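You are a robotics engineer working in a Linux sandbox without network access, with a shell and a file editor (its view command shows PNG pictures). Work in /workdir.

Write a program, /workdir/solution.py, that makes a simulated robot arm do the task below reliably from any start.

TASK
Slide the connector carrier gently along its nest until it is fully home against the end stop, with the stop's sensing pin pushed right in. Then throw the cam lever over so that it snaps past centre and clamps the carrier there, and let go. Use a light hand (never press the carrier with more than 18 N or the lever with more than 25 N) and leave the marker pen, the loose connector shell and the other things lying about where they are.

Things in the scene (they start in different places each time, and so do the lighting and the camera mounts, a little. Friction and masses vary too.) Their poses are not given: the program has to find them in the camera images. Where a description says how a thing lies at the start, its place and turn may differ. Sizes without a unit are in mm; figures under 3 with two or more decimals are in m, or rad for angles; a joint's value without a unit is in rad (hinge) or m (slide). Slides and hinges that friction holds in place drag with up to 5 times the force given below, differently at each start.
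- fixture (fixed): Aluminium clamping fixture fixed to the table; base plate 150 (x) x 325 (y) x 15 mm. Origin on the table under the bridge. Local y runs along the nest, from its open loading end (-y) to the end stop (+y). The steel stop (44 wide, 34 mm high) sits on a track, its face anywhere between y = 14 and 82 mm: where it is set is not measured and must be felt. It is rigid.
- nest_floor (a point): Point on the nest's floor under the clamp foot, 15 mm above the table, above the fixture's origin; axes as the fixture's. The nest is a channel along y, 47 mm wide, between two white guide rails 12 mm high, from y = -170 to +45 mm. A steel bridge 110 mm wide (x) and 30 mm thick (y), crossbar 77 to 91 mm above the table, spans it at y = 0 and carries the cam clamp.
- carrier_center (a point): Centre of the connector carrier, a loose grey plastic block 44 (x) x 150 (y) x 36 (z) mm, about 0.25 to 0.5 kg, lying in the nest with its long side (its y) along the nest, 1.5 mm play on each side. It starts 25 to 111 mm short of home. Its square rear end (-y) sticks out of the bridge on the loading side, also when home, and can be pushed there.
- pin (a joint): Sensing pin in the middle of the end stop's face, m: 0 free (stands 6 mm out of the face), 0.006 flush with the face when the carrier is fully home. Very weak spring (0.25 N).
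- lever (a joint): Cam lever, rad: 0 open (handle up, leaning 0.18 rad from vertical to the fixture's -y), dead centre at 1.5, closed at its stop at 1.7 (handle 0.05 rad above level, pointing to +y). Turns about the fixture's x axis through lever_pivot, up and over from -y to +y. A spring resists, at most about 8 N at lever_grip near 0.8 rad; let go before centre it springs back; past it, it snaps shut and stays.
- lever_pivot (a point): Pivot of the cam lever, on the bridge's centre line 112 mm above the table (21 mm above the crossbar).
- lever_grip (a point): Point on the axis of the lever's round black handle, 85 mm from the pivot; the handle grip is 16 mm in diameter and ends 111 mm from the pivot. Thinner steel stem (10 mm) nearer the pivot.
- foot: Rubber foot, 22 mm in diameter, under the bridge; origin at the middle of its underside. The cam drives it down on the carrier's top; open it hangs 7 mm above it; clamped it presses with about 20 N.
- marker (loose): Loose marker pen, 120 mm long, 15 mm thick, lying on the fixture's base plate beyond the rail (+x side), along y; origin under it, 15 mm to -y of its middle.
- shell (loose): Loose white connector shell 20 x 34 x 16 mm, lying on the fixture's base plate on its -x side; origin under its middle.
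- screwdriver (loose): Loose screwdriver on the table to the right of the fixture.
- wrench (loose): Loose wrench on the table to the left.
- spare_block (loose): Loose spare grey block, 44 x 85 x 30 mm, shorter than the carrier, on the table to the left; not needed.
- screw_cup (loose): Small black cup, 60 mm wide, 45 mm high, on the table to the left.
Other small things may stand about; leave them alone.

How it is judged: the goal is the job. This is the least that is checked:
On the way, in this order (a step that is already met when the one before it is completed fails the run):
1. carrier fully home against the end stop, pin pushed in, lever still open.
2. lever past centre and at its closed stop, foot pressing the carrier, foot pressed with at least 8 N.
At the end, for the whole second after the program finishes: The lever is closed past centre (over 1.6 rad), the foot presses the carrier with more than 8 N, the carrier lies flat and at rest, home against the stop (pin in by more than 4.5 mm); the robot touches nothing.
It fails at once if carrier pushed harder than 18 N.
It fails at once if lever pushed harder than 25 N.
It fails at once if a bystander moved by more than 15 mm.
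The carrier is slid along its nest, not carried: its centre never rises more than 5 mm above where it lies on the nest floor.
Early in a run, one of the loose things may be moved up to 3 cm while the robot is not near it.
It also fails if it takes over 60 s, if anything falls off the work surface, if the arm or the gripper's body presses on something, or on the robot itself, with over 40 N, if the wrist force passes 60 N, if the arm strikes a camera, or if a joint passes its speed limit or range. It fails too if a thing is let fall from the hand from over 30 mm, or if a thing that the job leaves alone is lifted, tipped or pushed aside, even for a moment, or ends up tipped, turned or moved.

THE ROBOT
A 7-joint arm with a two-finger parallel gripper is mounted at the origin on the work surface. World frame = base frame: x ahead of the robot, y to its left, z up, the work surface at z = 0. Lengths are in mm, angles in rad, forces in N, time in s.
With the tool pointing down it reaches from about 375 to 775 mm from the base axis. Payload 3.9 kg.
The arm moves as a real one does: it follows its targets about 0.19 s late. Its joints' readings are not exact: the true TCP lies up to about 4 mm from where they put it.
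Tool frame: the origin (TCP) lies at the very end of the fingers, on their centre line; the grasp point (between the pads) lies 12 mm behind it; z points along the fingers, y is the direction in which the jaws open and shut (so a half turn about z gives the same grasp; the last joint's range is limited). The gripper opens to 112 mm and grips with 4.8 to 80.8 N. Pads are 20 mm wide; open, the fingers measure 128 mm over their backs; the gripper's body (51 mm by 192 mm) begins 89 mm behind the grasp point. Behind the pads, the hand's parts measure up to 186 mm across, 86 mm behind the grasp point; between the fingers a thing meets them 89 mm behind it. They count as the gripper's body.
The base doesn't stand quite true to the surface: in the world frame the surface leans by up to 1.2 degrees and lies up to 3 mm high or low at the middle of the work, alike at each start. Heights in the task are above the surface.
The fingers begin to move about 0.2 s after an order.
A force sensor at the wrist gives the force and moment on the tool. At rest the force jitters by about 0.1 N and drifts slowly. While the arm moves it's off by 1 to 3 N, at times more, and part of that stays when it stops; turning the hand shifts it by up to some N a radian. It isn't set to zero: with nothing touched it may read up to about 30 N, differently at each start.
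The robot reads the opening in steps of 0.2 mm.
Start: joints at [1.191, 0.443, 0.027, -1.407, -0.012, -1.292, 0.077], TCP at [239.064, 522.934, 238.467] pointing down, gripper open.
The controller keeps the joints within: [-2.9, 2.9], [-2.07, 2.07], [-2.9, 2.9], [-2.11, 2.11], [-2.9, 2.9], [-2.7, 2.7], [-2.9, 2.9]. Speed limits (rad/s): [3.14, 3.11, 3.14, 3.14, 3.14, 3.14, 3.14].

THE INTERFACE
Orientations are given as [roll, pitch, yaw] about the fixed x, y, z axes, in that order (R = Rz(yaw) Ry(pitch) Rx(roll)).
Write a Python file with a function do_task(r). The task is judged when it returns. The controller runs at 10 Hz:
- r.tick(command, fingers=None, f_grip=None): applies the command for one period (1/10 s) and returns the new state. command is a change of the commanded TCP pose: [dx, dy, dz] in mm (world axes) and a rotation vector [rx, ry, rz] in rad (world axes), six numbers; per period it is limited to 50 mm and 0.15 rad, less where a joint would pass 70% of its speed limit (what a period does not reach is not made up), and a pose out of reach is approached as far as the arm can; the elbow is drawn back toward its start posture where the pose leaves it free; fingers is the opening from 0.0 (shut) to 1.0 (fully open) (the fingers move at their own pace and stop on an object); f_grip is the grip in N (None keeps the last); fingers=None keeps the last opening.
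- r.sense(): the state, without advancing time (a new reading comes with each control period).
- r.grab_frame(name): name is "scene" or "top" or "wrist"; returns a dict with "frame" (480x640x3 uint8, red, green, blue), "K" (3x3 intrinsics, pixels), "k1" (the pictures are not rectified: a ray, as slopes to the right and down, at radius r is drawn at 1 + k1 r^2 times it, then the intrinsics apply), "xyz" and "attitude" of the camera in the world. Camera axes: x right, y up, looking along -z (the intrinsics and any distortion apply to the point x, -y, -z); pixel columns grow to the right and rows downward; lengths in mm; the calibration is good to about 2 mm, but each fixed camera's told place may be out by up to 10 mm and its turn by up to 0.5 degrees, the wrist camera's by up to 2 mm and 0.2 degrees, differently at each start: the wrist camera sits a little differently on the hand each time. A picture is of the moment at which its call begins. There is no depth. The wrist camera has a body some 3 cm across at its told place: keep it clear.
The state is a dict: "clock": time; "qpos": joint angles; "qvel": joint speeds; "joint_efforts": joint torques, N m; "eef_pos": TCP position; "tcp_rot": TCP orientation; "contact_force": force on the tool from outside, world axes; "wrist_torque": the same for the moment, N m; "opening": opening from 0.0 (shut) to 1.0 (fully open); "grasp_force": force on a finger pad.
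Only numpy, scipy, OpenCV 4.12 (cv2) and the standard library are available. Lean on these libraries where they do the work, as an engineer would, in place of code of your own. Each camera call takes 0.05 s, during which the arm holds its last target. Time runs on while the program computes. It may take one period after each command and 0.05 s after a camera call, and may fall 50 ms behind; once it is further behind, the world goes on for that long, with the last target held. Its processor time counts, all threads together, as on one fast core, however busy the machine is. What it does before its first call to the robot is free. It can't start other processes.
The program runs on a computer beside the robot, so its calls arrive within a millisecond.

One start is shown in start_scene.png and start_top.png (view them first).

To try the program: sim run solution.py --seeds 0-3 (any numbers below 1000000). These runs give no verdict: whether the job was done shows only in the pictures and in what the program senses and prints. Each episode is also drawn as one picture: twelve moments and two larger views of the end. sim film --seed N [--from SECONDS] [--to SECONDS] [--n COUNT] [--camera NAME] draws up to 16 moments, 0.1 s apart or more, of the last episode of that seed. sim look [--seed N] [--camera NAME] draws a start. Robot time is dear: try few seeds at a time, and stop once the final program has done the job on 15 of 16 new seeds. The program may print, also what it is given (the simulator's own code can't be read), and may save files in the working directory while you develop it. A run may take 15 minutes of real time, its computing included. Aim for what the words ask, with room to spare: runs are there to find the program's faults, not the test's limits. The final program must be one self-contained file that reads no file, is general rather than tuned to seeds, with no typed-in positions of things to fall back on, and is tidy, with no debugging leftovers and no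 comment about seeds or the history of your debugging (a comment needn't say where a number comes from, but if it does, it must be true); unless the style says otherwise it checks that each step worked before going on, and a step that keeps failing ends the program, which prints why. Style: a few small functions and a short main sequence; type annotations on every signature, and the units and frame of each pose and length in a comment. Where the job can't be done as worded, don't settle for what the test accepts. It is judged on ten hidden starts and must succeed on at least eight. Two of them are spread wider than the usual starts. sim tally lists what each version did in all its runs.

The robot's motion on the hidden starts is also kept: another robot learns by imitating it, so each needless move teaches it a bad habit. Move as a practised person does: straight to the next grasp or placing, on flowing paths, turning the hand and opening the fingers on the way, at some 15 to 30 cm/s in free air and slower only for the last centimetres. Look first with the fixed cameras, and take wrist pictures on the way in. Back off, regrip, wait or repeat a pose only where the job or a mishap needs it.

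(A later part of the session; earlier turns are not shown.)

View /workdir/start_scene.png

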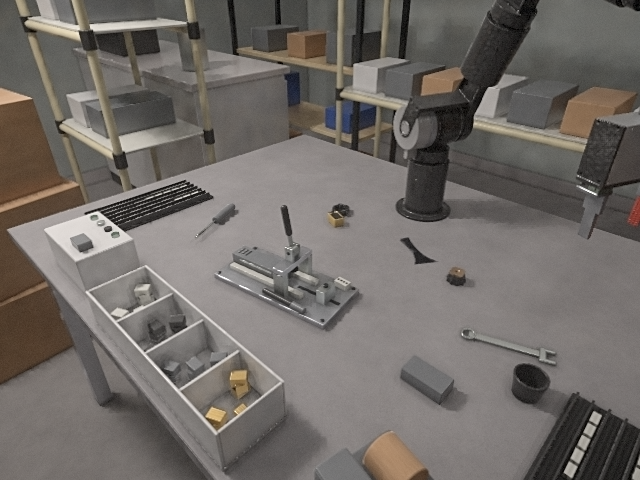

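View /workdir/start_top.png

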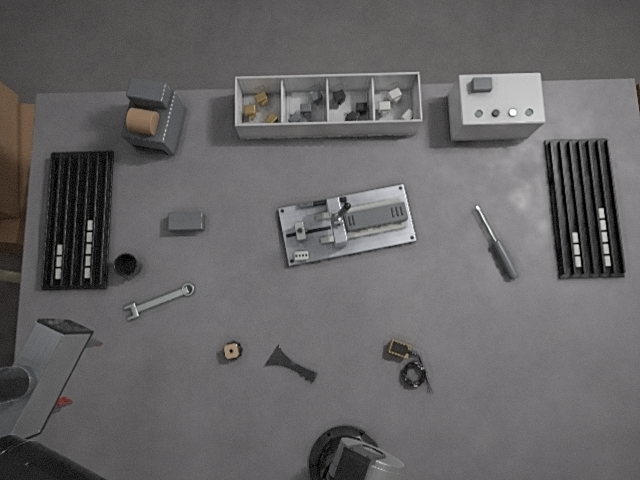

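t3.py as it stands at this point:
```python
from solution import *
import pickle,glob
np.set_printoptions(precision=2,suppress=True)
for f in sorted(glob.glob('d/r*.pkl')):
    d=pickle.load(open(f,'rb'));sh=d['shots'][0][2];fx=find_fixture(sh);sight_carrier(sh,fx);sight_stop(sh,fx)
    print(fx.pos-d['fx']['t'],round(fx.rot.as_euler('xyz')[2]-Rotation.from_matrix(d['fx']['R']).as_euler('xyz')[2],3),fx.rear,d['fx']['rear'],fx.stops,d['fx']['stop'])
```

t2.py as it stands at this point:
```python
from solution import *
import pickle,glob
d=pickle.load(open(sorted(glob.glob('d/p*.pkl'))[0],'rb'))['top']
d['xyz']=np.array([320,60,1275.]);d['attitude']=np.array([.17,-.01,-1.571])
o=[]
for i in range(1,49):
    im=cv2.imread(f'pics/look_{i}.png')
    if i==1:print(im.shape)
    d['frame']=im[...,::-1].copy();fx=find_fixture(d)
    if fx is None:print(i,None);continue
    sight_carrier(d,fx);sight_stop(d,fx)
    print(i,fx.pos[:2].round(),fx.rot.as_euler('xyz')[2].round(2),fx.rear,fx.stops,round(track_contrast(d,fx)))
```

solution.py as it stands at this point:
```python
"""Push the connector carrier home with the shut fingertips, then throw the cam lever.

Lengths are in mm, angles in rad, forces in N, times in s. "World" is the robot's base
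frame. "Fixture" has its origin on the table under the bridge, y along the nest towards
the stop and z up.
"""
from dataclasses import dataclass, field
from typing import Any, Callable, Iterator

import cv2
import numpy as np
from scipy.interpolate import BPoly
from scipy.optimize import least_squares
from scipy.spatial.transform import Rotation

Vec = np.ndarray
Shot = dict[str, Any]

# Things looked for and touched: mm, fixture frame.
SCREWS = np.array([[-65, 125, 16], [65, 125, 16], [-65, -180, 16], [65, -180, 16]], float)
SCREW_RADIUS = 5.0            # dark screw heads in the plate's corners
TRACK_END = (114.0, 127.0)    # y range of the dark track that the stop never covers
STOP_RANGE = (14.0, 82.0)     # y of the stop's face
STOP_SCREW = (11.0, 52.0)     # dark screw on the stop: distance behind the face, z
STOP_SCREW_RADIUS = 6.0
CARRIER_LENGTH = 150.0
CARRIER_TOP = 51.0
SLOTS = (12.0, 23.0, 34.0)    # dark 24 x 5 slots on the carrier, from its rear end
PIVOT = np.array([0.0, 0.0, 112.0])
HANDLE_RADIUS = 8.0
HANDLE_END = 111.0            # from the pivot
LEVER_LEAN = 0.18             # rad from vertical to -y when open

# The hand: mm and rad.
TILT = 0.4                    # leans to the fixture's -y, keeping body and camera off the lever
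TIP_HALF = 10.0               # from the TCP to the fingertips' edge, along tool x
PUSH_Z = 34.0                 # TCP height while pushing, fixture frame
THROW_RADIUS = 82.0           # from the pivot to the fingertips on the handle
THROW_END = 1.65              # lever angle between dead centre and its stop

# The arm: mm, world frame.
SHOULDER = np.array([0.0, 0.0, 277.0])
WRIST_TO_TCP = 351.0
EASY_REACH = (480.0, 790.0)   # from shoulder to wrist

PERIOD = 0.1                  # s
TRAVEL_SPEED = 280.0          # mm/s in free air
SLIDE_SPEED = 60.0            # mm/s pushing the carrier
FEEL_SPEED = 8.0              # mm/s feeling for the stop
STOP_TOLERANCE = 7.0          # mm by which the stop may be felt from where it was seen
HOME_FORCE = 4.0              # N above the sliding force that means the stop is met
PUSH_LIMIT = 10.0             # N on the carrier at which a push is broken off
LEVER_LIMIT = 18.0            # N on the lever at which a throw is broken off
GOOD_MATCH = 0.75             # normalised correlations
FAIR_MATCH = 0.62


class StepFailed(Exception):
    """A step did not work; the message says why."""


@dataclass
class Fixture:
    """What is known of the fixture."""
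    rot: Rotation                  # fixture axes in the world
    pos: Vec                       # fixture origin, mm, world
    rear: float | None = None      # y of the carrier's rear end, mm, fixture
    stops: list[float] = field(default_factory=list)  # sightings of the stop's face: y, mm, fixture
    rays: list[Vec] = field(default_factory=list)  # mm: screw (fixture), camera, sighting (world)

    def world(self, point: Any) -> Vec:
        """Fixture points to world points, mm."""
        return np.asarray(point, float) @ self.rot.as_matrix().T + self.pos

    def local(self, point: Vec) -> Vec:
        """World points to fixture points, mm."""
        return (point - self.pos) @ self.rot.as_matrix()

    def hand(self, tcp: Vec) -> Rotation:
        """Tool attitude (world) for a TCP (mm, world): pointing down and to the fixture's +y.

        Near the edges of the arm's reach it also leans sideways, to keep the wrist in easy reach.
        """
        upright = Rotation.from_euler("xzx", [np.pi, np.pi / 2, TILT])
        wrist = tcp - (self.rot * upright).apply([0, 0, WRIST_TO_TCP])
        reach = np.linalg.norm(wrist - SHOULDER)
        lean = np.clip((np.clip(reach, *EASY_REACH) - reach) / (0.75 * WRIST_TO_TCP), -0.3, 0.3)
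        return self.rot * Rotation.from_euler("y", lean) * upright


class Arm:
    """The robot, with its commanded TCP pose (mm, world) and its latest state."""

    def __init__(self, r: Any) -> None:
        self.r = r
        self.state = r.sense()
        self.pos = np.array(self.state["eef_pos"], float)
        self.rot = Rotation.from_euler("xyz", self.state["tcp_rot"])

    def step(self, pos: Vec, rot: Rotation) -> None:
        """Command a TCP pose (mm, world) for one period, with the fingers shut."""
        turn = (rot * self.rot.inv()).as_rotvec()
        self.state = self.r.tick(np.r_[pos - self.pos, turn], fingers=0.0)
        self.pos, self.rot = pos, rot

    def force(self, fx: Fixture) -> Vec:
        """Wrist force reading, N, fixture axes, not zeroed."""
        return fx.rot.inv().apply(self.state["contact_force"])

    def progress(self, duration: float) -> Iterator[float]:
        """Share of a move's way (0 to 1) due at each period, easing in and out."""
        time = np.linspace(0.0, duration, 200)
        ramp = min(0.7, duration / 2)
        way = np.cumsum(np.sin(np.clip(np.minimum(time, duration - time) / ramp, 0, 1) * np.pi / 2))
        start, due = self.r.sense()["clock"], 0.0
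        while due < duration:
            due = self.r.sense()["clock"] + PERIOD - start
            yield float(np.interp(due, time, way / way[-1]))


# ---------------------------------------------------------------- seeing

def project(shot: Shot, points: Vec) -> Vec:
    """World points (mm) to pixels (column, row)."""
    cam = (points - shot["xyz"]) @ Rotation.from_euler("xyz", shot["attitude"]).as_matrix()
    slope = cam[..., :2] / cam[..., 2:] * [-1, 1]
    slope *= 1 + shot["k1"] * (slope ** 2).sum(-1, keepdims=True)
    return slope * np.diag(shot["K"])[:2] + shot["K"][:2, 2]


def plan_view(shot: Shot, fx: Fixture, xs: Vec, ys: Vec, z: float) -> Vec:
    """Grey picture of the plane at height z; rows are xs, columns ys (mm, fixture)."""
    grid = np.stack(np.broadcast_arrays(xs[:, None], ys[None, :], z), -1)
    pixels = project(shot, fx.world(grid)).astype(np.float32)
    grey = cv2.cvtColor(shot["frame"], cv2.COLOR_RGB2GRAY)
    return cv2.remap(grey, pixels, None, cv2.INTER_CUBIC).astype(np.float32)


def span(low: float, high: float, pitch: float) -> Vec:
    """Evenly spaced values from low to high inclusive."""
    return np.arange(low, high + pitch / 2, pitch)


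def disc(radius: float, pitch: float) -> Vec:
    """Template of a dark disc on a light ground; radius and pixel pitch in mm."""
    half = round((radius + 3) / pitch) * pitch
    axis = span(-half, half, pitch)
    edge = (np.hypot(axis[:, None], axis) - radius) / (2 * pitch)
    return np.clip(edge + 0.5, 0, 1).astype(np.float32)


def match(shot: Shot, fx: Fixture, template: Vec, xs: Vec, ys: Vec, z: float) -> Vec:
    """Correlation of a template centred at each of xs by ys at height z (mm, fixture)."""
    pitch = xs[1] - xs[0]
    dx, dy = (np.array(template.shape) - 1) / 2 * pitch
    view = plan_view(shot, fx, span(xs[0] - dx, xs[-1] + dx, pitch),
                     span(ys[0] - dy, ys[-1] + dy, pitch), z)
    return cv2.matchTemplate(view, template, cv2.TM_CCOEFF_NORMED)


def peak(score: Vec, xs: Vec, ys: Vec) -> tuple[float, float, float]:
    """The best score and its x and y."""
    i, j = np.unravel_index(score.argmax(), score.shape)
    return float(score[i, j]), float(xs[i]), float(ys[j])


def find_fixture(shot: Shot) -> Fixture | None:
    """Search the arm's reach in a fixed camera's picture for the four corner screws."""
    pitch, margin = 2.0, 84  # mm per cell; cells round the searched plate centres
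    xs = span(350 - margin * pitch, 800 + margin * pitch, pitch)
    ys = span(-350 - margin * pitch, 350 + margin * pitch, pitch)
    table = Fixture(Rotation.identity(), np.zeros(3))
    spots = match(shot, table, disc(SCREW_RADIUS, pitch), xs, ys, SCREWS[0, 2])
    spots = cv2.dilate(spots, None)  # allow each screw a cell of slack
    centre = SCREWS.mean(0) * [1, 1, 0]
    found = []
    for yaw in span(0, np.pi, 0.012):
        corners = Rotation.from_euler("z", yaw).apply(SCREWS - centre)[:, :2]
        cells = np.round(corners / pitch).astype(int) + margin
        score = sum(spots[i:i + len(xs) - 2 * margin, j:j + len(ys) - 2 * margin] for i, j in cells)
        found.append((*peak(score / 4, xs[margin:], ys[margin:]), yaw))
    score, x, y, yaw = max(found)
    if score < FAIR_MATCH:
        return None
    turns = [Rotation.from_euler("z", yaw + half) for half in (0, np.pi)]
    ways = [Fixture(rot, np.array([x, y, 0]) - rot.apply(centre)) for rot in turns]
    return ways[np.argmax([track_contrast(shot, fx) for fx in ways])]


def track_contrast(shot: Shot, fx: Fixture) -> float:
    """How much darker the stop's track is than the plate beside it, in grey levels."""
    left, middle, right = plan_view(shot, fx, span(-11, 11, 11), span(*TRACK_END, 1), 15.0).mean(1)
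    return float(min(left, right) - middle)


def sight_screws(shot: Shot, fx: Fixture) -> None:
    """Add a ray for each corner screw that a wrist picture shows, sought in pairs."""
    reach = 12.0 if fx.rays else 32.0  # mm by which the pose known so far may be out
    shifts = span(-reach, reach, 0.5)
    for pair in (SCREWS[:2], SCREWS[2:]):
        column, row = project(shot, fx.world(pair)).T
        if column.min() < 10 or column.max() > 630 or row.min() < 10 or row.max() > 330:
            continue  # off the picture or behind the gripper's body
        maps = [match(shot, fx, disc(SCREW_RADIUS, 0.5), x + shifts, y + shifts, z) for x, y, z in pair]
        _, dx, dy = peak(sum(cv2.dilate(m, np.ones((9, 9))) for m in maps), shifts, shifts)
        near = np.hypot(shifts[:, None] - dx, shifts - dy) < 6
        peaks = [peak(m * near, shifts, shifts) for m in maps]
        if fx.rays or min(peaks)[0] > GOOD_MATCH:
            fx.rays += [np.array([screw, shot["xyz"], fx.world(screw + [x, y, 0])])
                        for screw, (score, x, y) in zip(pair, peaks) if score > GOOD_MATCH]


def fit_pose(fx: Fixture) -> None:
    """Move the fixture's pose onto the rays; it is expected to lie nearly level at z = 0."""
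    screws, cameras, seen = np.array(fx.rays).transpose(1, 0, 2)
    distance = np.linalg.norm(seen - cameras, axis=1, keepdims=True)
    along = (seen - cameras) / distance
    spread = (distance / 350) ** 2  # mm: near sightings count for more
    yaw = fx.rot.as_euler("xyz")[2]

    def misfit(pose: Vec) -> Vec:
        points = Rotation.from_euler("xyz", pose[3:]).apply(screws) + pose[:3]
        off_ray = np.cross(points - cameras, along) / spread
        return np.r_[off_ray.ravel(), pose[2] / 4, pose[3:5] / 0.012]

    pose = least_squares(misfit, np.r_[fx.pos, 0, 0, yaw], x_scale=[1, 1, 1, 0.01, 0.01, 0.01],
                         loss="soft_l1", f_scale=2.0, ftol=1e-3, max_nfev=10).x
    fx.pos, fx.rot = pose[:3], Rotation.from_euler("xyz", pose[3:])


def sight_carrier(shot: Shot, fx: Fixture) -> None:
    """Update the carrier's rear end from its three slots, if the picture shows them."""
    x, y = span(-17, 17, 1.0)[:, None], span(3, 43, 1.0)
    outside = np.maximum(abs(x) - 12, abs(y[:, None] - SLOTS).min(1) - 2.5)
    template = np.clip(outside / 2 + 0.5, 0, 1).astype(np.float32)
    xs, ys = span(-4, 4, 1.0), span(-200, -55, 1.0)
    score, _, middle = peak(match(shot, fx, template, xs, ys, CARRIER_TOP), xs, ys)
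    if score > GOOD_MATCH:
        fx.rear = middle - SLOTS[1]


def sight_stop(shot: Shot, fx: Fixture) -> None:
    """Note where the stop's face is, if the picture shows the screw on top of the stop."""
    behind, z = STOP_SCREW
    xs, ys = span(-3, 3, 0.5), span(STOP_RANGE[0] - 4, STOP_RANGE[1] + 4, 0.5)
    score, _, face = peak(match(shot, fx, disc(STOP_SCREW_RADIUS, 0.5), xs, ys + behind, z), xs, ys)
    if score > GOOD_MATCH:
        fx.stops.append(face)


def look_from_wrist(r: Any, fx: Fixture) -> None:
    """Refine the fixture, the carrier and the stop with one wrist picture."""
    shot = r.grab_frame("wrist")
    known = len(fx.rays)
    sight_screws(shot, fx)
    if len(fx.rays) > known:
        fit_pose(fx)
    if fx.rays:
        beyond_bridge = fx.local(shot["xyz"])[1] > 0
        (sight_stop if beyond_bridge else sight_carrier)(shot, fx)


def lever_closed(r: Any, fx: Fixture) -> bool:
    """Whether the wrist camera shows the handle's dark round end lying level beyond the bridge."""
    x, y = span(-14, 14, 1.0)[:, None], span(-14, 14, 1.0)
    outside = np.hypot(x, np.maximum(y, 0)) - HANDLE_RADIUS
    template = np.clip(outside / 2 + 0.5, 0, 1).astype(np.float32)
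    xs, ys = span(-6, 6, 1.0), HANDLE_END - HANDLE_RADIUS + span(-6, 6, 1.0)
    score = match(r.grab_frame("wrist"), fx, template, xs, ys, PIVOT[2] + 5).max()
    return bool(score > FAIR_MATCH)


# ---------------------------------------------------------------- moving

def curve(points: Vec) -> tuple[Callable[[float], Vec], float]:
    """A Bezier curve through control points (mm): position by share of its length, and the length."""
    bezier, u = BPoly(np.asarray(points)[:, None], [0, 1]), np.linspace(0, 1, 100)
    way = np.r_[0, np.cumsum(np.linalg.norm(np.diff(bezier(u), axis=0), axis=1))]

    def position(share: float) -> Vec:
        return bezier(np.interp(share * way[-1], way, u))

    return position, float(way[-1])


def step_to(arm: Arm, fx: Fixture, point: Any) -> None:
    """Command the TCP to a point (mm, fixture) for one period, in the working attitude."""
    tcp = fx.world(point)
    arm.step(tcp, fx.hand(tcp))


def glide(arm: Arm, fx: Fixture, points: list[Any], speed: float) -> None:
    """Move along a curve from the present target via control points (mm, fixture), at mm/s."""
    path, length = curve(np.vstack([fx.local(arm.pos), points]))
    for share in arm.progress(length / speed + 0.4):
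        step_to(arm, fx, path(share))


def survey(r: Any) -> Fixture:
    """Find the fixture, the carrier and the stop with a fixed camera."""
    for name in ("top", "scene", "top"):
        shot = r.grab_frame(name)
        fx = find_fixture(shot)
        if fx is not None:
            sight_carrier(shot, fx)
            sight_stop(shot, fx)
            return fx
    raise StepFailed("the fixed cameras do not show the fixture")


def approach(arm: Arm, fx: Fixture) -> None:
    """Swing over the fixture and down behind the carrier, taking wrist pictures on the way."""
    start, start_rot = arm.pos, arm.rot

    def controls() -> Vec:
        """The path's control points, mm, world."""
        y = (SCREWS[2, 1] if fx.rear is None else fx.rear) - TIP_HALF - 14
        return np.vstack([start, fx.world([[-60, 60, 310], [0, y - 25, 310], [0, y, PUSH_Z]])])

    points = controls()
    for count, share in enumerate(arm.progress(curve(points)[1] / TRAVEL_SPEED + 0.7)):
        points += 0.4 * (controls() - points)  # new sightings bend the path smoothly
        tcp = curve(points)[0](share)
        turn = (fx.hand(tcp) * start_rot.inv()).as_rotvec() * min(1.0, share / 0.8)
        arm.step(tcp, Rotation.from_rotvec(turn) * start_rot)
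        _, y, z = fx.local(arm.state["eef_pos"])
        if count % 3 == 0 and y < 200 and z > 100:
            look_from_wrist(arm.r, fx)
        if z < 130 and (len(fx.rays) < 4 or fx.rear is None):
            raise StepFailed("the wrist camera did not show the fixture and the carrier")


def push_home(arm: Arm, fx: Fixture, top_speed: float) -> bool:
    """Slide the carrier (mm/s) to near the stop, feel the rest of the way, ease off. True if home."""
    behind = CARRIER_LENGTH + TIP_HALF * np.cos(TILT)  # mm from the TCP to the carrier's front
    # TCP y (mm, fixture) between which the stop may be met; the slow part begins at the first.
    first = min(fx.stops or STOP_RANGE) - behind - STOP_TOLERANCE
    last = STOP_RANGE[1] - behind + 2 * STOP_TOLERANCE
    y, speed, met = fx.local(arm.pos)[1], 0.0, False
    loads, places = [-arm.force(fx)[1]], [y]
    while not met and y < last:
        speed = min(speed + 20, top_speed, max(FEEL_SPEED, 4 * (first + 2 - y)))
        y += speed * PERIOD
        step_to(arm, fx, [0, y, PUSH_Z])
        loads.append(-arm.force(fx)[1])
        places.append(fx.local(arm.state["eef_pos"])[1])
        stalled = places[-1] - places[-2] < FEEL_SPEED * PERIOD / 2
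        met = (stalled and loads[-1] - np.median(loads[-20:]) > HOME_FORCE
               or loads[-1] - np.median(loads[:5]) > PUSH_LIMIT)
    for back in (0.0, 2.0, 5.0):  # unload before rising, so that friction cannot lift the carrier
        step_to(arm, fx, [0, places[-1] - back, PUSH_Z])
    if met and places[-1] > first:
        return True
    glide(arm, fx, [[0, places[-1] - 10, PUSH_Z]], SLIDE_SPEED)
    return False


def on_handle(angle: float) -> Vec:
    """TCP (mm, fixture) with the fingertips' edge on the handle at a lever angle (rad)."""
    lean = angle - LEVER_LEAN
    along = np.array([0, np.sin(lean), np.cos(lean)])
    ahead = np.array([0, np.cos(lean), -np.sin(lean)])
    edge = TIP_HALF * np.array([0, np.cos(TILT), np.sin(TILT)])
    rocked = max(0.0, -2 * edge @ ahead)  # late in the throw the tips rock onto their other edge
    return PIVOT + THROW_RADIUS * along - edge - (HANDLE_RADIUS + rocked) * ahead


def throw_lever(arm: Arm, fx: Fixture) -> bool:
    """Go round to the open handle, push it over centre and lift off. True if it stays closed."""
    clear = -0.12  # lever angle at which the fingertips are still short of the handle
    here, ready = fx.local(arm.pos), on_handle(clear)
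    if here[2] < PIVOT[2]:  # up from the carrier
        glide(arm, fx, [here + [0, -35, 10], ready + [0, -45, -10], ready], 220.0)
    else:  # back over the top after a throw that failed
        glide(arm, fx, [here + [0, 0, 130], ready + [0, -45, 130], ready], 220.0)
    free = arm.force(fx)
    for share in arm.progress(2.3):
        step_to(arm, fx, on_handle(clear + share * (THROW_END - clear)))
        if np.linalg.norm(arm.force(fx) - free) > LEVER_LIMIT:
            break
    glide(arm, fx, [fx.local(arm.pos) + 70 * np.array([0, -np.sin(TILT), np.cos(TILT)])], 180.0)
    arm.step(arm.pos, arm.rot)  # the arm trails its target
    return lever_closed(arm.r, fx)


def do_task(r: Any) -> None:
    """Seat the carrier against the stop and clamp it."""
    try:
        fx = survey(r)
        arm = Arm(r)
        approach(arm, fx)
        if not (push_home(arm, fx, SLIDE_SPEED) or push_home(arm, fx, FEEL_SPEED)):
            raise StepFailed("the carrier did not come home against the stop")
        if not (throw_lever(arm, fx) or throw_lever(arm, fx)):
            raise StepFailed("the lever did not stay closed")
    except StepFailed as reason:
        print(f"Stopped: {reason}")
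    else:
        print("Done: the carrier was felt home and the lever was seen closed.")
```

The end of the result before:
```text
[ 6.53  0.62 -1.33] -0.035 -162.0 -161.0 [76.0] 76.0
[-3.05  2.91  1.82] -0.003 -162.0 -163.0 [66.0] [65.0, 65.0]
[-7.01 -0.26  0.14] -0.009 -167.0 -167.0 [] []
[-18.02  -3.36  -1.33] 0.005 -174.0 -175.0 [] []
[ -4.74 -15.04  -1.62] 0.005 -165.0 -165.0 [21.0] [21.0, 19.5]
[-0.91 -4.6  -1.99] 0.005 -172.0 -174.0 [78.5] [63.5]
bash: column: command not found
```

```bash
cd /workdir; sed -i 's/spots = cv2.dilate(spots, None)  # allow/spots = cv2.GaussianBlur(cv2.dilate(spots, None), (3, 3), 0)  # allow/' solution.py; python3 t3.py; python3 t2.py | paste - - ; sim run solution.py --seeds 1000-1003
```

```text
[ 6.2   0.56 -1.33] -0.023 -162.0 -161.0 [76.0] 76.0
[-2.79  5.12  1.82] -0.015 -163.0 -163.0 [64.5] [65.0, 65.0]
[-7.31 -0.39  0.14] 0.003 -167.0 -167.0 [] []
[-15.77  -3.58  -1.33] -0.007 -175.0 -175.0 [] []
[ -4.74 -15.04  -1.62] 0.005 -165.0 -165.0 [21.0] [21.0, 19.5]
[-0.58 -2.58 -1.99] -0.007 -174.0 -174.0 [76.5] [63.5]
(480, 640, 3)	1 [470.  83.] -0.24 -175.0 [54.0] 93
2 [705.  61.] 0.05 -175.0 [81.0] 116	3 [595.  18.] -0.5 -172.0 [44.5] 105
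4 [681.  35.] 0.05 -176.0 [74.5] 138	5 [527.  58.] -0.48 -164.0 [67.0] 119
6 [501. 168.] 0.65 -163.0 [78.5] 116	7 [530.  -9.] 0.16 -176.0 [23.5] 120
8 [592. 115.] 0.08 -167.0 [14.0] 97	9 [665. 157.] -0.09 -168.0 [20.5] 146
10 [641.  36.] -0.5 -162.0 [26.5] 145	11 [534. -87.] -0.44 -174.0 [35.5] 125
12 [565.  45.] 0.11 -162.0 [67.0] 120	13 [606.  63.] -0.07 -165.0 [49.0] 137
14 [509. -25.] 0.17 -169.0 [37.5] 106	15 [ 465. -127.] 0.12 -178.0 [60.5] 108
16 [535.  27.] 0.1 -172.0 [24.0] 133	17 [582.  95.] 0.13 -171.0 [57.5] 112
18 [411. 185.] 0.68 -164.0 [65.5] 107	19 [704.  19.] -0.07 -161.0 [17.5] 100
20 [631. 108.] -0.32 -173.0 [57.5] 141	21 [528. -76.] -0.29 -167.0 [51.0] 124
22 [651.  -9.] -0.18 -177.0 [67.0] 141	23 [628. -31.] -0.61 -160.0 [47.0] 108
24 [651. -49.] -0.26 -160.0 [69.0] 136	25 [641.  -9.] 0.17 -172.0 [81.5] 114
26 [484. -31.] -0.23 -170.0 [69.5] 98	27 [498.  51.] 0.14 -167.0 [28.0] 121
28 [482. 135.] 0.47 -178.0 [53.0] 85	29 [510. -37.] -0.13 -171.0 [52.5] 103
30 [418. 159.] 0.43 -166.0 [] 79	31 [543.  -1.] -0.39 -176.0 [44.0] 78
32 [613.  14.] -0.5 -162.0 [82.0] 77	33 [518. -80.] 0.0 -172.0 [65.5] 130
34 [513.  89.] 0.02 -164.0 [30.5] 66	35 [638. -68.] 0.31 -165.0 [20.0] 131
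36 [463. -69.] -0.19 -165.0 [20.5] 110	37 [631.  61.] -0.02 -162.0 [22.0] 95
38 [504. -47.] -0.21 -168.0 [46.0] 126	39 [544. -75.] 0.0 -162.0 [42.0] 80
40 [648. -59.] -0.2 -174.0 [70.0] 118	41 [558. 161.] -0.01 -179.0 [61.0] 147
42 [559. -59.] 0.05 -166.0 [39.0] 110	43 [594.  15.] 0.13 -175.0 [60.0] 111
44 [561.  60.] 0.35 -177.0 [78.5] 82	45 [516. -37.] -0.72 -177.0 [] 106
46 [486. -87.] -0.44 -162.0 [63.0] 141	47 [594.  -1.] -0.06 -176.0 [75.5] 123
48 [537. -53.] 0.02 -160.0 [14.5] 142	
seed 1000: ran (13.2 s)
  peaks (forces smoothed over 0.04 s; joint_speed as a share of its limit): {'wrist_N': 9.06, 'joint_speed': 0.34}
  printed:
    Done: the carrier was felt home and the lever was seen closed.
seed 1001: ran (14.95 s)
  peaks (forces smoothed over 0.04 s; joint_speed as a share of its limit): {'wrist_N': 11.3, 'joint_speed': 0.38}
  printed:
    Done: the carrier was felt home and the lever was seen closed.
seed 1002: ran (13.15 s)
  peaks (forces smoothed over 0.04 s; joint_speed as a share of its limit): {'wrist_N': 11.37, 'joint_speed': 0.36}
  printed:
    Done: the carrier was felt home and the lever was seen closed.
seed 1003: ran (13.2 s)
  peaks (forces smoothed over 0.04 s; joint_speed as a share of its limit): {'wrist_N': 11.41, 'joint_speed': 0.43}
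  printed:
    Done: the carrier was felt home and the lever was seen closed.
seed 1000 drawn, picture: /workdir/pics/film_20_1000.png
seed 1001 drawn, picture: /workdir/pics/film_20_1001.png
seed 1002 drawn, picture: /workdir/pics/film_20_1002.png
seed 1003 drawn, picture: /workdir/pics/film_20_1003.png
4 run
```

```bash
cd /workdir; sim run solution.py --seeds 1004-1009 | grep -v drawn; sim run solution.py --seeds 1010-1015 | grep -v drawn
python3 - <<'E'
import cv2,glob,numpy as np
o=[]
for s in range(1000,1016):
    im=cv2.imread(glob.glob(f'pics/film_*_{s}.png')[0])
    c=cv2.resize(im[675+160:675+340,170:390],None,fx=2,fy=2,interpolation=cv2.INTER_CUBIC);cv2.putText(c,str(s),(5,20),0,.7,(0,255,255),2);o.append(c)
cv2.imwrite('z.png',np.vstack([np.hstack(o[i:i+4]) for i in range(0,16,4)]))
E
sim tally
```

View /workdir/z.png

```text
seed 1004: ran (12.9 s)
  peaks (forces smoothed over 0.04 s; joint_speed as a share of its limit): {'wrist_N': 11.1, 'joint_speed': 0.33}
  printed:
    Done: the carrier was felt home and the lever was seen closed.
seed 1005: ran (13.3 s)
  peaks (forces smoothed over 0.04 s; joint_speed as a share of its limit): {'wrist_N': 10.68, 'joint_speed': 0.32}
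  printed:
    Done: the carrier was felt home and the lever was seen closed.
seed 1006: ran (12.4 s)
  peaks (forces smoothed over 0.04 s; joint_speed as a share of its limit): {'wrist_N': 9.99, 'joint_speed': 0.36}
  printed:
    Done: the carrier was felt home and the lever was seen closed.
seed 1007: ran (12.9 s)
  peaks (forces smoothed over 0.04 s; joint_speed as a share of its limit): {'wrist_N': 10.26, 'joint_speed': 0.36}
  printed:
    Done: the carrier was felt home and the lever was seen closed.
seed 1008: ran (12.9 s)
  peaks (forces smoothed over 0.04 s; joint_speed as a share of its limit): {'wrist_N': 10.02, 'joint_speed': 0.43}
  printed:
    Done: the carrier was felt home and the lever was seen closed.
seed 1009: ran (13.55 s)
  peaks (forces smoothed over 0.04 s; joint_speed as a share of its limit): {'wrist_N': 10.03, 'joint_speed': 0.32}
  printed:
    Done: the carrier was felt home and the lever was seen closed.
6 run
seed 1010: ran (13.2 s)
  peaks (forces smoothed over 0.04 s; joint_speed as a share of its limit): {'wrist_N': 10.8, 'joint_speed': 0.34}
  printed:
    Done: the carrier was felt home and the lever was seen closed.
seed 1011: ran (12.55 s)
  peaks (forces smoothed over 0.04 s; joint_speed as a share of its limit): {'wrist_N': 9.16, 'joint_speed': 0.28}
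  printed:
    Done: the carrier was felt home and the lever was seen closed.
seed 1012: ran (13.3 s)
  peaks (forces smoothed over 0.04 s; joint_speed as a share of its limit): {'wrist_N': 10.78, 'joint_speed': 0.42}
  printed:
    Done: the carrier was felt home and the lever was seen closed.
seed 1013: ran (12.9 s)
  peaks (forces smoothed over 0.04 s; joint_speed as a share of its limit): {'wrist_N': 9.04, 'joint_speed': 0.32}
  printed:
    Done: the carrier was felt home and the lever was seen closed.
seed 1014: ran (12.9 s)
  peaks (forces smoothed over 0.04 s; joint_speed as a share of its limit): {'wrist_N': 9.66, 'joint_speed': 0.33}
  printed:
    Done: the carrier was felt home and the lever was seen closed.
seed 1015: ran (12.4 s)
  peaks (forces smoothed over 0.04 s; joint_speed as a share of its limit): {'wrist_N': 9.47, 'joint_speed': 0.29}
  printed:
    Done: the carrier was felt home and the lever was seen closed.
6 run
version 1, probe.py: 8 runs, on seeds 0-7; peak wrist force 0 N, highest fall 0 mm, largest shift of a thing to be left alone 0 mm
version 2, fly.py: 2 runs, on seeds 4-5; peak wrist force 1 N, highest fall 0 mm, largest shift of a thing to be left alone 0 mm
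version 3, dev.py: 1 runs, on seeds 0; peak wrist force 11 N, highest fall 0 mm, largest shift of a thing to be left alone 0 mm
version 4, dev.py: 4 runs, on seeds 117,129,134,144; peak wrist force 12 N, highest fall 0 mm, largest shift of a thing to be left alone 0 mm
version 5, dev.py: 1 runs, on seeds 101; peak wrist force 11 N, highest fall 0 mm, largest shift of a thing to be left alone 0 mm
version 6, solution.py as it stands: 16 runs, on seeds 1000-1015; peak wrist force 11 N, highest fall 0 mm, largest shift of a thing to be left alone 0 mm
```

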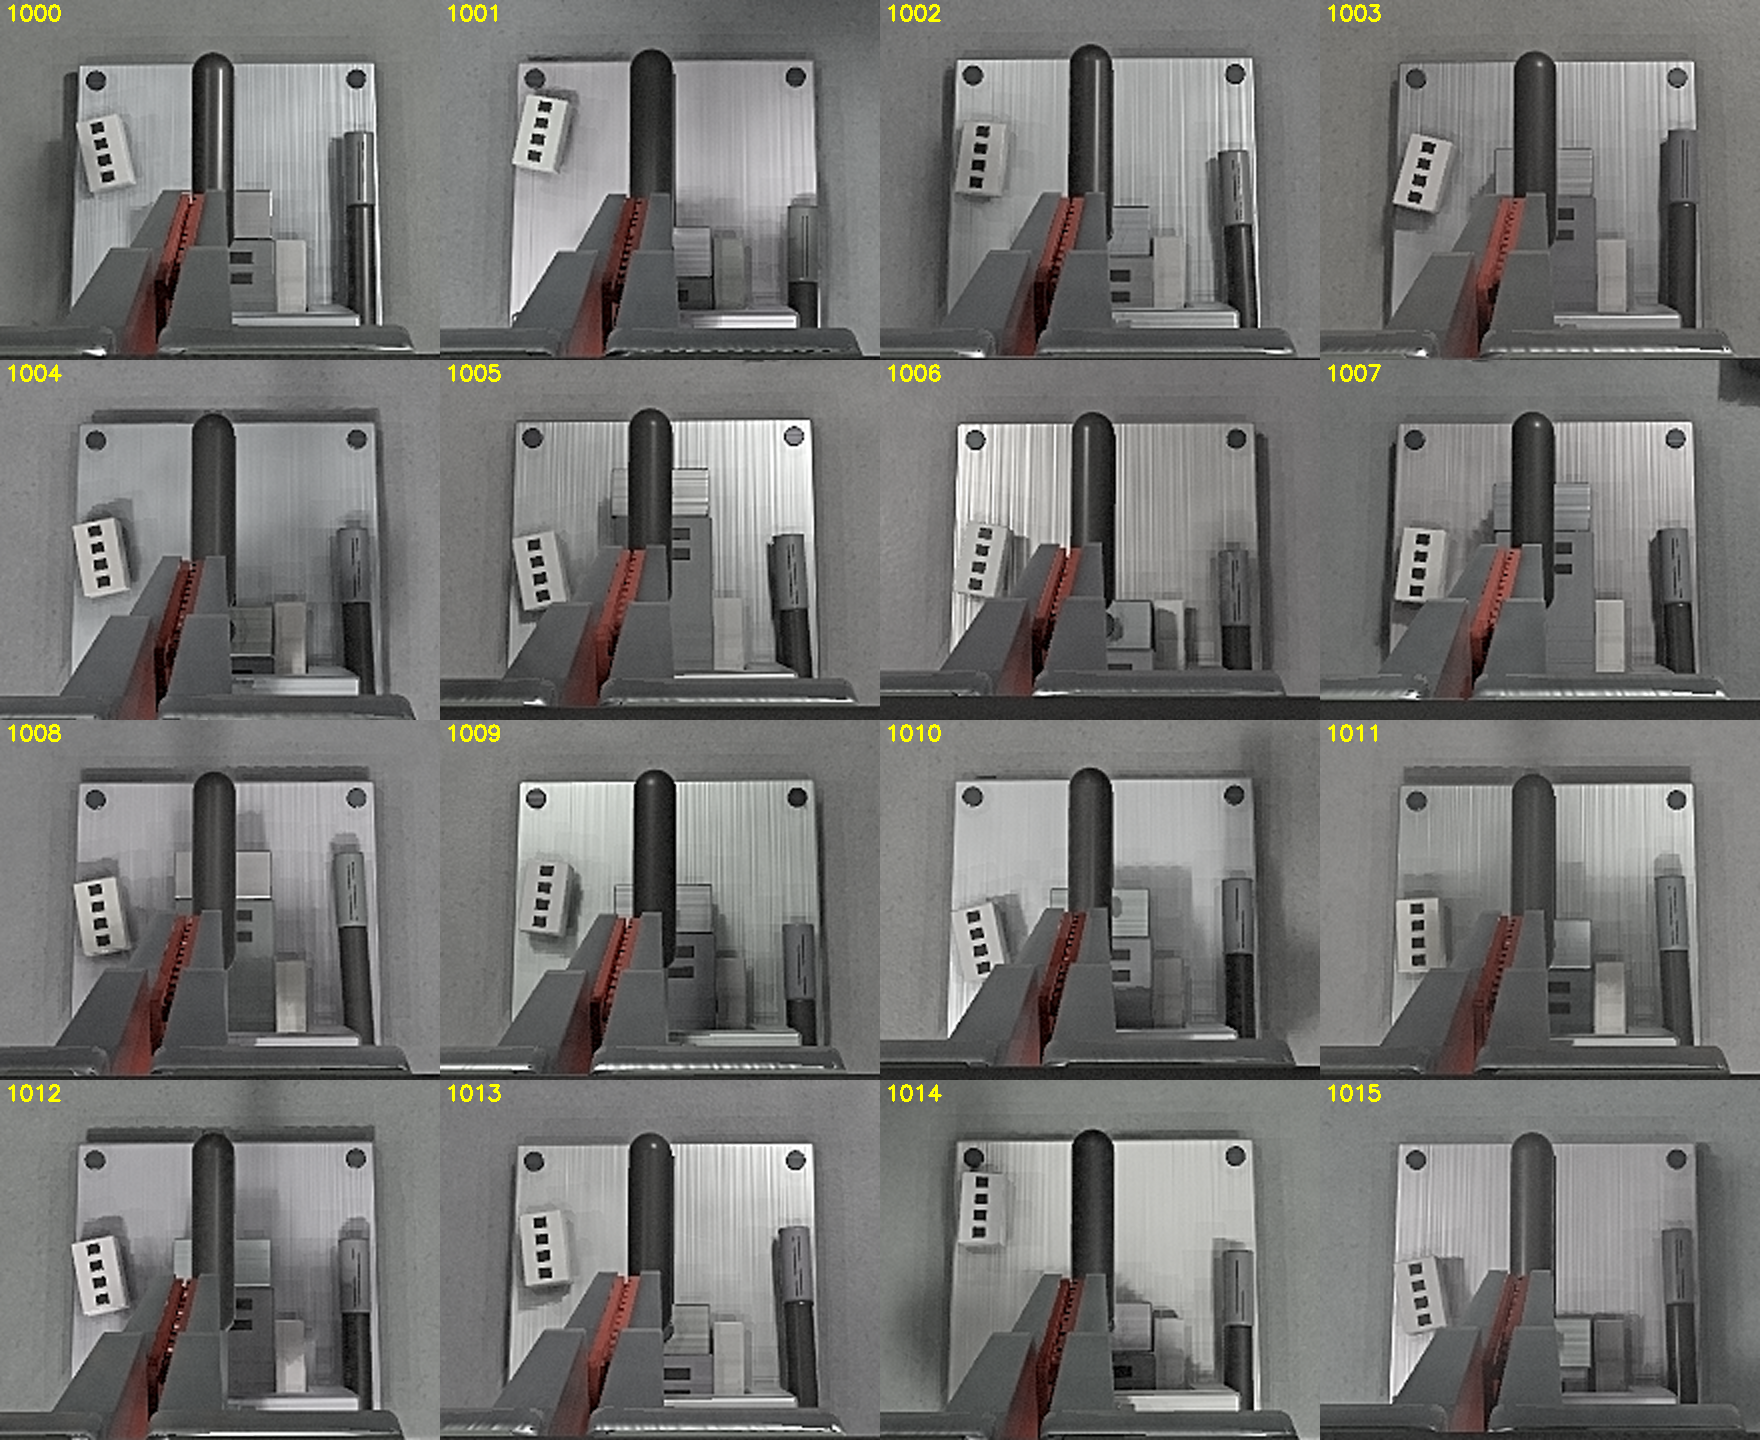

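```bash
cd /workdir; cat solution.py; rm -f dev.py inj.py s2.py fly.py probe.py
```

```text
"""Push the connector carrier home with the shut fingertips, then throw the cam lever.

Lengths are in mm, angles in rad, forces in N, times in s. "World" is the robot's base
frame. "Fixture" has its origin on the table under the bridge, y along the nest towards
the stop and z up.
"""
from dataclasses import dataclass, field
from typing import Any, Callable, Iterator

import cv2
import numpy as np
from scipy.interpolate import BPoly
from scipy.optimize import least_squares
from scipy.spatial.transform import Rotation

Vec = np.ndarray
Shot = dict[str, Any]

# Things looked for and touched: mm, fixture frame.
SCREWS = np.array([[-65, 125, 16], [65, 125, 16], [-65, -180, 16], [65, -180, 16]], float)
SCREW_RADIUS = 5.0            # dark screw heads in the plate's corners
TRACK_END = (114.0, 127.0)    # y range of the dark track that the stop never covers
STOP_RANGE = (14.0, 82.0)     # y of the stop's face
STOP_SCREW = (11.0, 52.0)     # dark screw on the stop: distance behind the face, z
STOP_SCREW_RADIUS = 6.0
CARRIER_LENGTH = 150.0
CARRIER_TOP = 51.0
SLOTS = (12.0, 23.0, 34.0)    # dark 24 x 5 slots on the carrier, from its rear end
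PIVOT = np.array([0.0, 0.0, 112.0])
HANDLE_RADIUS = 8.0
HANDLE_END = 111.0            # from the pivot
LEVER_LEAN = 0.18             # rad from vertical to -y when open

# The hand: mm and rad.
TILT = 0.4                    # leans to the fixture's -y, keeping body and camera off the lever
TIP_HALF = 10.0               # from the TCP to the fingertips' edge, along tool x
PUSH_Z = 34.0                 # TCP height while pushing, fixture frame
THROW_RADIUS = 82.0           # from the pivot to the fingertips on the handle
THROW_END = 1.65              # lever angle between dead centre and its stop

# The arm: mm, world frame.
SHOULDER = np.array([0.0, 0.0, 277.0])
WRIST_TO_TCP = 351.0
EASY_REACH = (480.0, 790.0)   # from shoulder to wrist

PERIOD = 0.1                  # s
TRAVEL_SPEED = 280.0          # mm/s in free air
SLIDE_SPEED = 60.0            # mm/s pushing the carrier
FEEL_SPEED = 8.0              # mm/s feeling for the stop
STOP_TOLERANCE = 7.0          # mm by which the stop may be felt from where it was seen
HOME_FORCE = 4.0              # N above the sliding force that means the stop is met
PUSH_LIMIT = 10.0             # N on the carrier at which a push is broken off
LEVER_LIMIT = 18.0            # N on the lever at which a throw is broken off
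GOOD_MATCH = 0.75             # normalised correlations
FAIR_MATCH = 0.62


class StepFailed(Exception):
    """A step did not work; the message says why."""


@dataclass
class Fixture:
    """What is known of the fixture."""
    rot: Rotation                  # fixture axes in the world
    pos: Vec                       # fixture origin, mm, world
    rear: float | None = None      # y of the carrier's rear end, mm, fixture
    stops: list[float] = field(default_factory=list)  # sightings of the stop's face: y, mm, fixture
    rays: list[Vec] = field(default_factory=list)  # mm: screw (fixture), camera, sighting (world)

    def world(self, point: Any) -> Vec:
        """Fixture points to world points, mm."""
        return np.asarray(point, float) @ self.rot.as_matrix().T + self.pos

    def local(self, point: Vec) -> Vec:
        """World points to fixture points, mm."""
        return (point - self.pos) @ self.rot.as_matrix()

    def hand(self, tcp: Vec) -> Rotation:
        """Tool attitude (world) for a TCP (mm, world): pointing down and to the fixture's +y.

        Near the edges of the arm's reach it also leans sideways, to keep the wrist in easy reach.
        """
        upright = Rotation.from_euler("xzx", [np.pi, np.pi / 2, TILT])
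        wrist = tcp - (self.rot * upright).apply([0, 0, WRIST_TO_TCP])
        reach = np.linalg.norm(wrist - SHOULDER)
        lean = np.clip((np.clip(reach, *EASY_REACH) - reach) / (0.75 * WRIST_TO_TCP), -0.3, 0.3)
        return self.rot * Rotation.from_euler("y", lean) * upright


class Arm:
    """The robot, with its commanded TCP pose (mm, world) and its latest state."""

    def __init__(self, r: Any) -> None:
        self.r = r
        self.state = r.sense()
        self.pos = np.array(self.state["eef_pos"], float)
        self.rot = Rotation.from_euler("xyz", self.state["tcp_rot"])

    def step(self, pos: Vec, rot: Rotation) -> None:
        """Command a TCP pose (mm, world) for one period, with the fingers shut."""
        turn = (rot * self.rot.inv()).as_rotvec()
        self.state = self.r.tick(np.r_[pos - self.pos, turn], fingers=0.0)
        self.pos, self.rot = pos, rot

    def force(self, fx: Fixture) -> Vec:
        """Wrist force reading, N, fixture axes, not zeroed."""
        return fx.rot.inv().apply(self.state["contact_force"])

    def progress(self, duration: float) -> Iterator[float]:
        """Share of a move's way (0 to 1) due at each period, easing in and out."""
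        time = np.linspace(0.0, duration, 200)
        ramp = min(0.7, duration / 2)
        way = np.cumsum(np.sin(np.clip(np.minimum(time, duration - time) / ramp, 0, 1) * np.pi / 2))
        start, due = self.r.sense()["clock"], 0.0
        while due < duration:
            due = self.r.sense()["clock"] + PERIOD - start
            yield float(np.interp(due, time, way / way[-1]))


# ---------------------------------------------------------------- seeing

def project(shot: Shot, points: Vec) -> Vec:
    """World points (mm) to pixels (column, row)."""
    cam = (points - shot["xyz"]) @ Rotation.from_euler("xyz", shot["attitude"]).as_matrix()
    slope = cam[..., :2] / cam[..., 2:] * [-1, 1]
    slope *= 1 + shot["k1"] * (slope ** 2).sum(-1, keepdims=True)
    return slope * np.diag(shot["K"])[:2] + shot["K"][:2, 2]


def plan_view(shot: Shot, fx: Fixture, xs: Vec, ys: Vec, z: float) -> Vec:
    """Grey picture of the plane at height z; rows are xs, columns ys (mm, fixture)."""
    grid = np.stack(np.broadcast_arrays(xs[:, None], ys[None, :], z), -1)
    pixels = project(shot, fx.world(grid)).astype(np.float32)
    grey = cv2.cvtColor(shot["frame"], cv2.COLOR_RGB2GRAY)
    return cv2.remap(grey, pixels, None, cv2.INTER_CUBIC).astype(np.float32)


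def span(low: float, high: float, pitch: float) -> Vec:
    """Evenly spaced values from low to high inclusive."""
    return np.arange(low, high + pitch / 2, pitch)


def disc(radius: float, pitch: float) -> Vec:
    """Template of a dark disc on a light ground; radius and pixel pitch in mm."""
    half = round((radius + 3) / pitch) * pitch
    axis = span(-half, half, pitch)
    edge = (np.hypot(axis[:, None], axis) - radius) / (2 * pitch)
    return np.clip(edge + 0.5, 0, 1).astype(np.float32)


def match(shot: Shot, fx: Fixture, template: Vec, xs: Vec, ys: Vec, z: float) -> Vec:
    """Correlation of a template centred at each of xs by ys at height z (mm, fixture)."""
    pitch = xs[1] - xs[0]
    dx, dy = (np.array(template.shape) - 1) / 2 * pitch
    view = plan_view(shot, fx, span(xs[0] - dx, xs[-1] + dx, pitch),
                     span(ys[0] - dy, ys[-1] + dy, pitch), z)
    return cv2.matchTemplate(view, template, cv2.TM_CCOEFF_NORMED)


def peak(score: Vec, xs: Vec, ys: Vec) -> tuple[float, float, float]:
    """The best score and its x and y."""
    i, j = np.unravel_index(score.argmax(), score.shape)
    return float(score[i, j]), float(xs[i]), float(ys[j])


def find_fixture(shot: Shot) -> Fixture | None:
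    """Search the arm's reach in a fixed camera's picture for the four corner screws."""
    pitch, margin = 2.0, 84  # mm per cell; cells round the searched plate centres
    xs = span(350 - margin * pitch, 800 + margin * pitch, pitch)
    ys = span(-350 - margin * pitch, 350 + margin * pitch, pitch)
    table = Fixture(Rotation.identity(), np.zeros(3))
    spots = match(shot, table, disc(SCREW_RADIUS, pitch), xs, ys, SCREWS[0, 2])
    spots = cv2.GaussianBlur(cv2.dilate(spots, None), (3, 3), 0)  # allow each screw a cell of slack
    centre = SCREWS.mean(0) * [1, 1, 0]
    found = []
    for yaw in span(0, np.pi, 0.012):
        corners = Rotation.from_euler("z", yaw).apply(SCREWS - centre)[:, :2]
        cells = np.round(corners / pitch).astype(int) + margin
        score = sum(spots[i:i + len(xs) - 2 * margin, j:j + len(ys) - 2 * margin] for i, j in cells)
        found.append((*peak(score / 4, xs[margin:], ys[margin:]), yaw))
    score, x, y, yaw = max(found)
    if score < FAIR_MATCH:
        return None
    turns = [Rotation.from_euler("z", yaw + half) for half in (0, np.pi)]
    ways = [Fixture(rot, np.array([x, y, 0]) - rot.apply(centre)) for rot in turns]
    return ways[np.argmax([track_contrast(shot, fx) for fx in ways])]


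def track_contrast(shot: Shot, fx: Fixture) -> float:
    """How much darker the stop's track is than the plate beside it, in grey levels."""
    left, middle, right = plan_view(shot, fx, span(-11, 11, 11), span(*TRACK_END, 1), 15.0).mean(1)
    return float(min(left, right) - middle)


def sight_screws(shot: Shot, fx: Fixture) -> None:
    """Add a ray for each corner screw that a wrist picture shows, sought in pairs."""
    reach = 12.0 if fx.rays else 32.0  # mm by which the pose known so far may be out
    shifts = span(-reach, reach, 0.5)
    for pair in (SCREWS[:2], SCREWS[2:]):
        column, row = project(shot, fx.world(pair)).T
        if column.min() < 10 or column.max() > 630 or row.min() < 10 or row.max() > 330:
            continue  # off the picture or behind the gripper's body
        maps = [match(shot, fx, disc(SCREW_RADIUS, 0.5), x + shifts, y + shifts, z) for x, y, z in pair]
        _, dx, dy = peak(sum(cv2.dilate(m, np.ones((9, 9))) for m in maps), shifts, shifts)
        near = np.hypot(shifts[:, None] - dx, shifts - dy) < 6
        peaks = [peak(m * near, shifts, shifts) for m in maps]
        if fx.rays or min(peaks)[0] > GOOD_MATCH:
            fx.rays += [np.array([screw, shot["xyz"], fx.world(screw + [x, y, 0])])
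                        for screw, (score, x, y) in zip(pair, peaks) if score > GOOD_MATCH]


def fit_pose(fx: Fixture) -> None:
    """Move the fixture's pose onto the rays; it is expected to lie nearly level at z = 0."""
    screws, cameras, seen = np.array(fx.rays).transpose(1, 0, 2)
    distance = np.linalg.norm(seen - cameras, axis=1, keepdims=True)
    along = (seen - cameras) / distance
    spread = (distance / 350) ** 2  # mm: near sightings count for more
    yaw = fx.rot.as_euler("xyz")[2]

    def misfit(pose: Vec) -> Vec:
        points = Rotation.from_euler("xyz", pose[3:]).apply(screws) + pose[:3]
        off_ray = np.cross(points - cameras, along) / spread
        return np.r_[off_ray.ravel(), pose[2] / 4, pose[3:5] / 0.012]

    pose = least_squares(misfit, np.r_[fx.pos, 0, 0, yaw], x_scale=[1, 1, 1, 0.01, 0.01, 0.01],
                         loss="soft_l1", f_scale=2.0, ftol=1e-3, max_nfev=10).x
    fx.pos, fx.rot = pose[:3], Rotation.from_euler("xyz", pose[3:])


def sight_carrier(shot: Shot, fx: Fixture) -> None:
    """Update the carrier's rear end from its three slots, if the picture shows them."""
    x, y = span(-17, 17, 1.0)[:, None], span(3, 43, 1.0)
    outside = np.maximum(abs(x) - 12, abs(y[:, None] - SLOTS).min(1) - 2.5)
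    template = np.clip(outside / 2 + 0.5, 0, 1).astype(np.float32)
    xs, ys = span(-4, 4, 1.0), span(-200, -55, 1.0)
    score, _, middle = peak(match(shot, fx, template, xs, ys, CARRIER_TOP), xs, ys)
    if score > GOOD_MATCH:
        fx.rear = middle - SLOTS[1]


def sight_stop(shot: Shot, fx: Fixture) -> None:
    """Note where the stop's face is, if the picture shows the screw on top of the stop."""
    behind, z = STOP_SCREW
    xs, ys = span(-3, 3, 0.5), span(STOP_RANGE[0] - 4, STOP_RANGE[1] + 4, 0.5)
    score, _, face = peak(match(shot, fx, disc(STOP_SCREW_RADIUS, 0.5), xs, ys + behind, z), xs, ys)
    if score > GOOD_MATCH:
        fx.stops.append(face)


def look_from_wrist(r: Any, fx: Fixture) -> None:
    """Refine the fixture, the carrier and the stop with one wrist picture."""
    shot = r.grab_frame("wrist")
    known = len(fx.rays)
    sight_screws(shot, fx)
    if len(fx.rays) > known:
        fit_pose(fx)
    if fx.rays:
        beyond_bridge = fx.local(shot["xyz"])[1] > 0
        (sight_stop if beyond_bridge else sight_carrier)(shot, fx)


def lever_closed(r: Any, fx: Fixture) -> bool:
    """Whether the wrist camera shows the handle's dark round end lying level beyond the bridge."""
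    x, y = span(-14, 14, 1.0)[:, None], span(-14, 14, 1.0)
    outside = np.hypot(x, np.maximum(y, 0)) - HANDLE_RADIUS
    template = np.clip(outside / 2 + 0.5, 0, 1).astype(np.float32)
    xs, ys = span(-6, 6, 1.0), HANDLE_END - HANDLE_RADIUS + span(-6, 6, 1.0)
    score = match(r.grab_frame("wrist"), fx, template, xs, ys, PIVOT[2] + 5).max()
    return bool(score > FAIR_MATCH)


# ---------------------------------------------------------------- moving

def curve(points: Vec) -> tuple[Callable[[float], Vec], float]:
    """A Bezier curve through control points (mm): position by share of its length, and the length."""
    bezier, u = BPoly(np.asarray(points)[:, None], [0, 1]), np.linspace(0, 1, 100)
    way = np.r_[0, np.cumsum(np.linalg.norm(np.diff(bezier(u), axis=0), axis=1))]

    def position(share: float) -> Vec:
        return bezier(np.interp(share * way[-1], way, u))

    return position, float(way[-1])


def step_to(arm: Arm, fx: Fixture, point: Any) -> None:
    """Command the TCP to a point (mm, fixture) for one period, in the working attitude."""
    tcp = fx.world(point)
    arm.step(tcp, fx.hand(tcp))


def glide(arm: Arm, fx: Fixture, points: list[Any], speed: float) -> None:
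    """Move along a curve from the present target via control points (mm, fixture), at mm/s."""
    path, length = curve(np.vstack([fx.local(arm.pos), points]))
    for share in arm.progress(length / speed + 0.4):
        step_to(arm, fx, path(share))


def survey(r: Any) -> Fixture:
    """Find the fixture, the carrier and the stop with a fixed camera."""
    for name in ("top", "scene", "top"):
        shot = r.grab_frame(name)
        fx = find_fixture(shot)
        if fx is not None:
            sight_carrier(shot, fx)
            sight_stop(shot, fx)
            return fx
    raise StepFailed("the fixed cameras do not show the fixture")


def approach(arm: Arm, fx: Fixture) -> None:
    """Swing over the fixture and down behind the carrier, taking wrist pictures on the way."""
    start, start_rot = arm.pos, arm.rot

    def controls() -> Vec:
        """The path's control points, mm, world."""
        y = (SCREWS[2, 1] if fx.rear is None else fx.rear) - TIP_HALF - 14
        return np.vstack([start, fx.world([[-60, 60, 310], [0, y - 25, 310], [0, y, PUSH_Z]])])

    points = controls()
    for count, share in enumerate(arm.progress(curve(points)[1] / TRAVEL_SPEED + 0.7)):
        points += 0.4 * (controls() - points)  # new sightings bend the path smoothly
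        tcp = curve(points)[0](share)
        turn = (fx.hand(tcp) * start_rot.inv()).as_rotvec() * min(1.0, share / 0.8)
        arm.step(tcp, Rotation.from_rotvec(turn) * start_rot)
        _, y, z = fx.local(arm.state["eef_pos"])
        if count % 3 == 0 and y < 200 and z > 100:
            look_from_wrist(arm.r, fx)
        if z < 130 and (len(fx.rays) < 4 or fx.rear is None):
            raise StepFailed("the wrist camera did not show the fixture and the carrier")


def push_home(arm: Arm, fx: Fixture, top_speed: float) -> bool:
    """Slide the carrier (mm/s) to near the stop, feel the rest of the way, ease off. True if home."""
    behind = CARRIER_LENGTH + TIP_HALF * np.cos(TILT)  # mm from the TCP to the carrier's front
    # TCP y (mm, fixture) between which the stop may be met; the slow part begins at the first.
    first = min(fx.stops or STOP_RANGE) - behind - STOP_TOLERANCE
    last = STOP_RANGE[1] - behind + 2 * STOP_TOLERANCE
    y, speed, met = fx.local(arm.pos)[1], 0.0, False
    loads, places = [-arm.force(fx)[1]], [y]
    while not met and y < last:
        speed = min(speed + 20, top_speed, max(FEEL_SPEED, 4 * (first + 2 - y)))
        y += speed * PERIOD
        step_to(arm, fx, [0, y, PUSH_Z])
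        loads.append(-arm.force(fx)[1])
        places.append(fx.local(arm.state["eef_pos"])[1])
        stalled = places[-1] - places[-2] < FEEL_SPEED * PERIOD / 2
        met = (stalled and loads[-1] - np.median(loads[-20:]) > HOME_FORCE
               or loads[-1] - np.median(loads[:5]) > PUSH_LIMIT)
    for back in (0.0, 2.0, 5.0):  # unload before rising, so that friction cannot lift the carrier
        step_to(arm, fx, [0, places[-1] - back, PUSH_Z])
    if met and places[-1] > first:
        return True
    glide(arm, fx, [[0, places[-1] - 10, PUSH_Z]], SLIDE_SPEED)
    return False


def on_handle(angle: float) -> Vec:
    """TCP (mm, fixture) with the fingertips' edge on the handle at a lever angle (rad)."""
    lean = angle - LEVER_LEAN
    along = np.array([0, np.sin(lean), np.cos(lean)])
    ahead = np.array([0, np.cos(lean), -np.sin(lean)])
    edge = TIP_HALF * np.array([0, np.cos(TILT), np.sin(TILT)])
    rocked = max(0.0, -2 * edge @ ahead)  # late in the throw the tips rock onto their other edge
    return PIVOT + THROW_RADIUS * along - edge - (HANDLE_RADIUS + rocked) * ahead


def throw_lever(arm: Arm, fx: Fixture) -> bool:
    """Go round to the open handle, push it over centre and lift off. True if it stays closed."""
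    clear = -0.12  # lever angle at which the fingertips are still short of the handle
    here, ready = fx.local(arm.pos), on_handle(clear)
    if here[2] < PIVOT[2]:  # up from the carrier
        glide(arm, fx, [here + [0, -35, 10], ready + [0, -45, -10], ready], 220.0)
    else:  # back over the top after a throw that failed
        glide(arm, fx, [here + [0, 0, 130], ready + [0, -45, 130], ready], 220.0)
    free = arm.force(fx)
    for share in arm.progress(2.3):
        step_to(arm, fx, on_handle(clear + share * (THROW_END - clear)))
        if np.linalg.norm(arm.force(fx) - free) > LEVER_LIMIT:
            break
    glide(arm, fx, [fx.local(arm.pos) + 70 * np.array([0, -np.sin(TILT), np.cos(TILT)])], 180.0)
    arm.step(arm.pos, arm.rot)  # the arm trails its target
    return lever_closed(arm.r, fx)


def do_task(r: Any) -> None:
    """Seat the carrier against the stop and clamp it."""
    try:
        fx = survey(r)
        arm = Arm(r)
        approach(arm, fx)
        if not (push_home(arm, fx, SLIDE_SPEED) or push_home(arm, fx, FEEL_SPEED)):
            raise StepFailed("the carrier did not come home against the stop")
        if not (throw_lever(arm, fx) or throw_lever(arm, fx)):
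            raise StepFailed("the lever did not stay closed")
    except StepFailed as reason:
        print(f"Stopped: {reason}")
    else:
        print("Done: the carrier was felt home and the lever was seen closed.")
```

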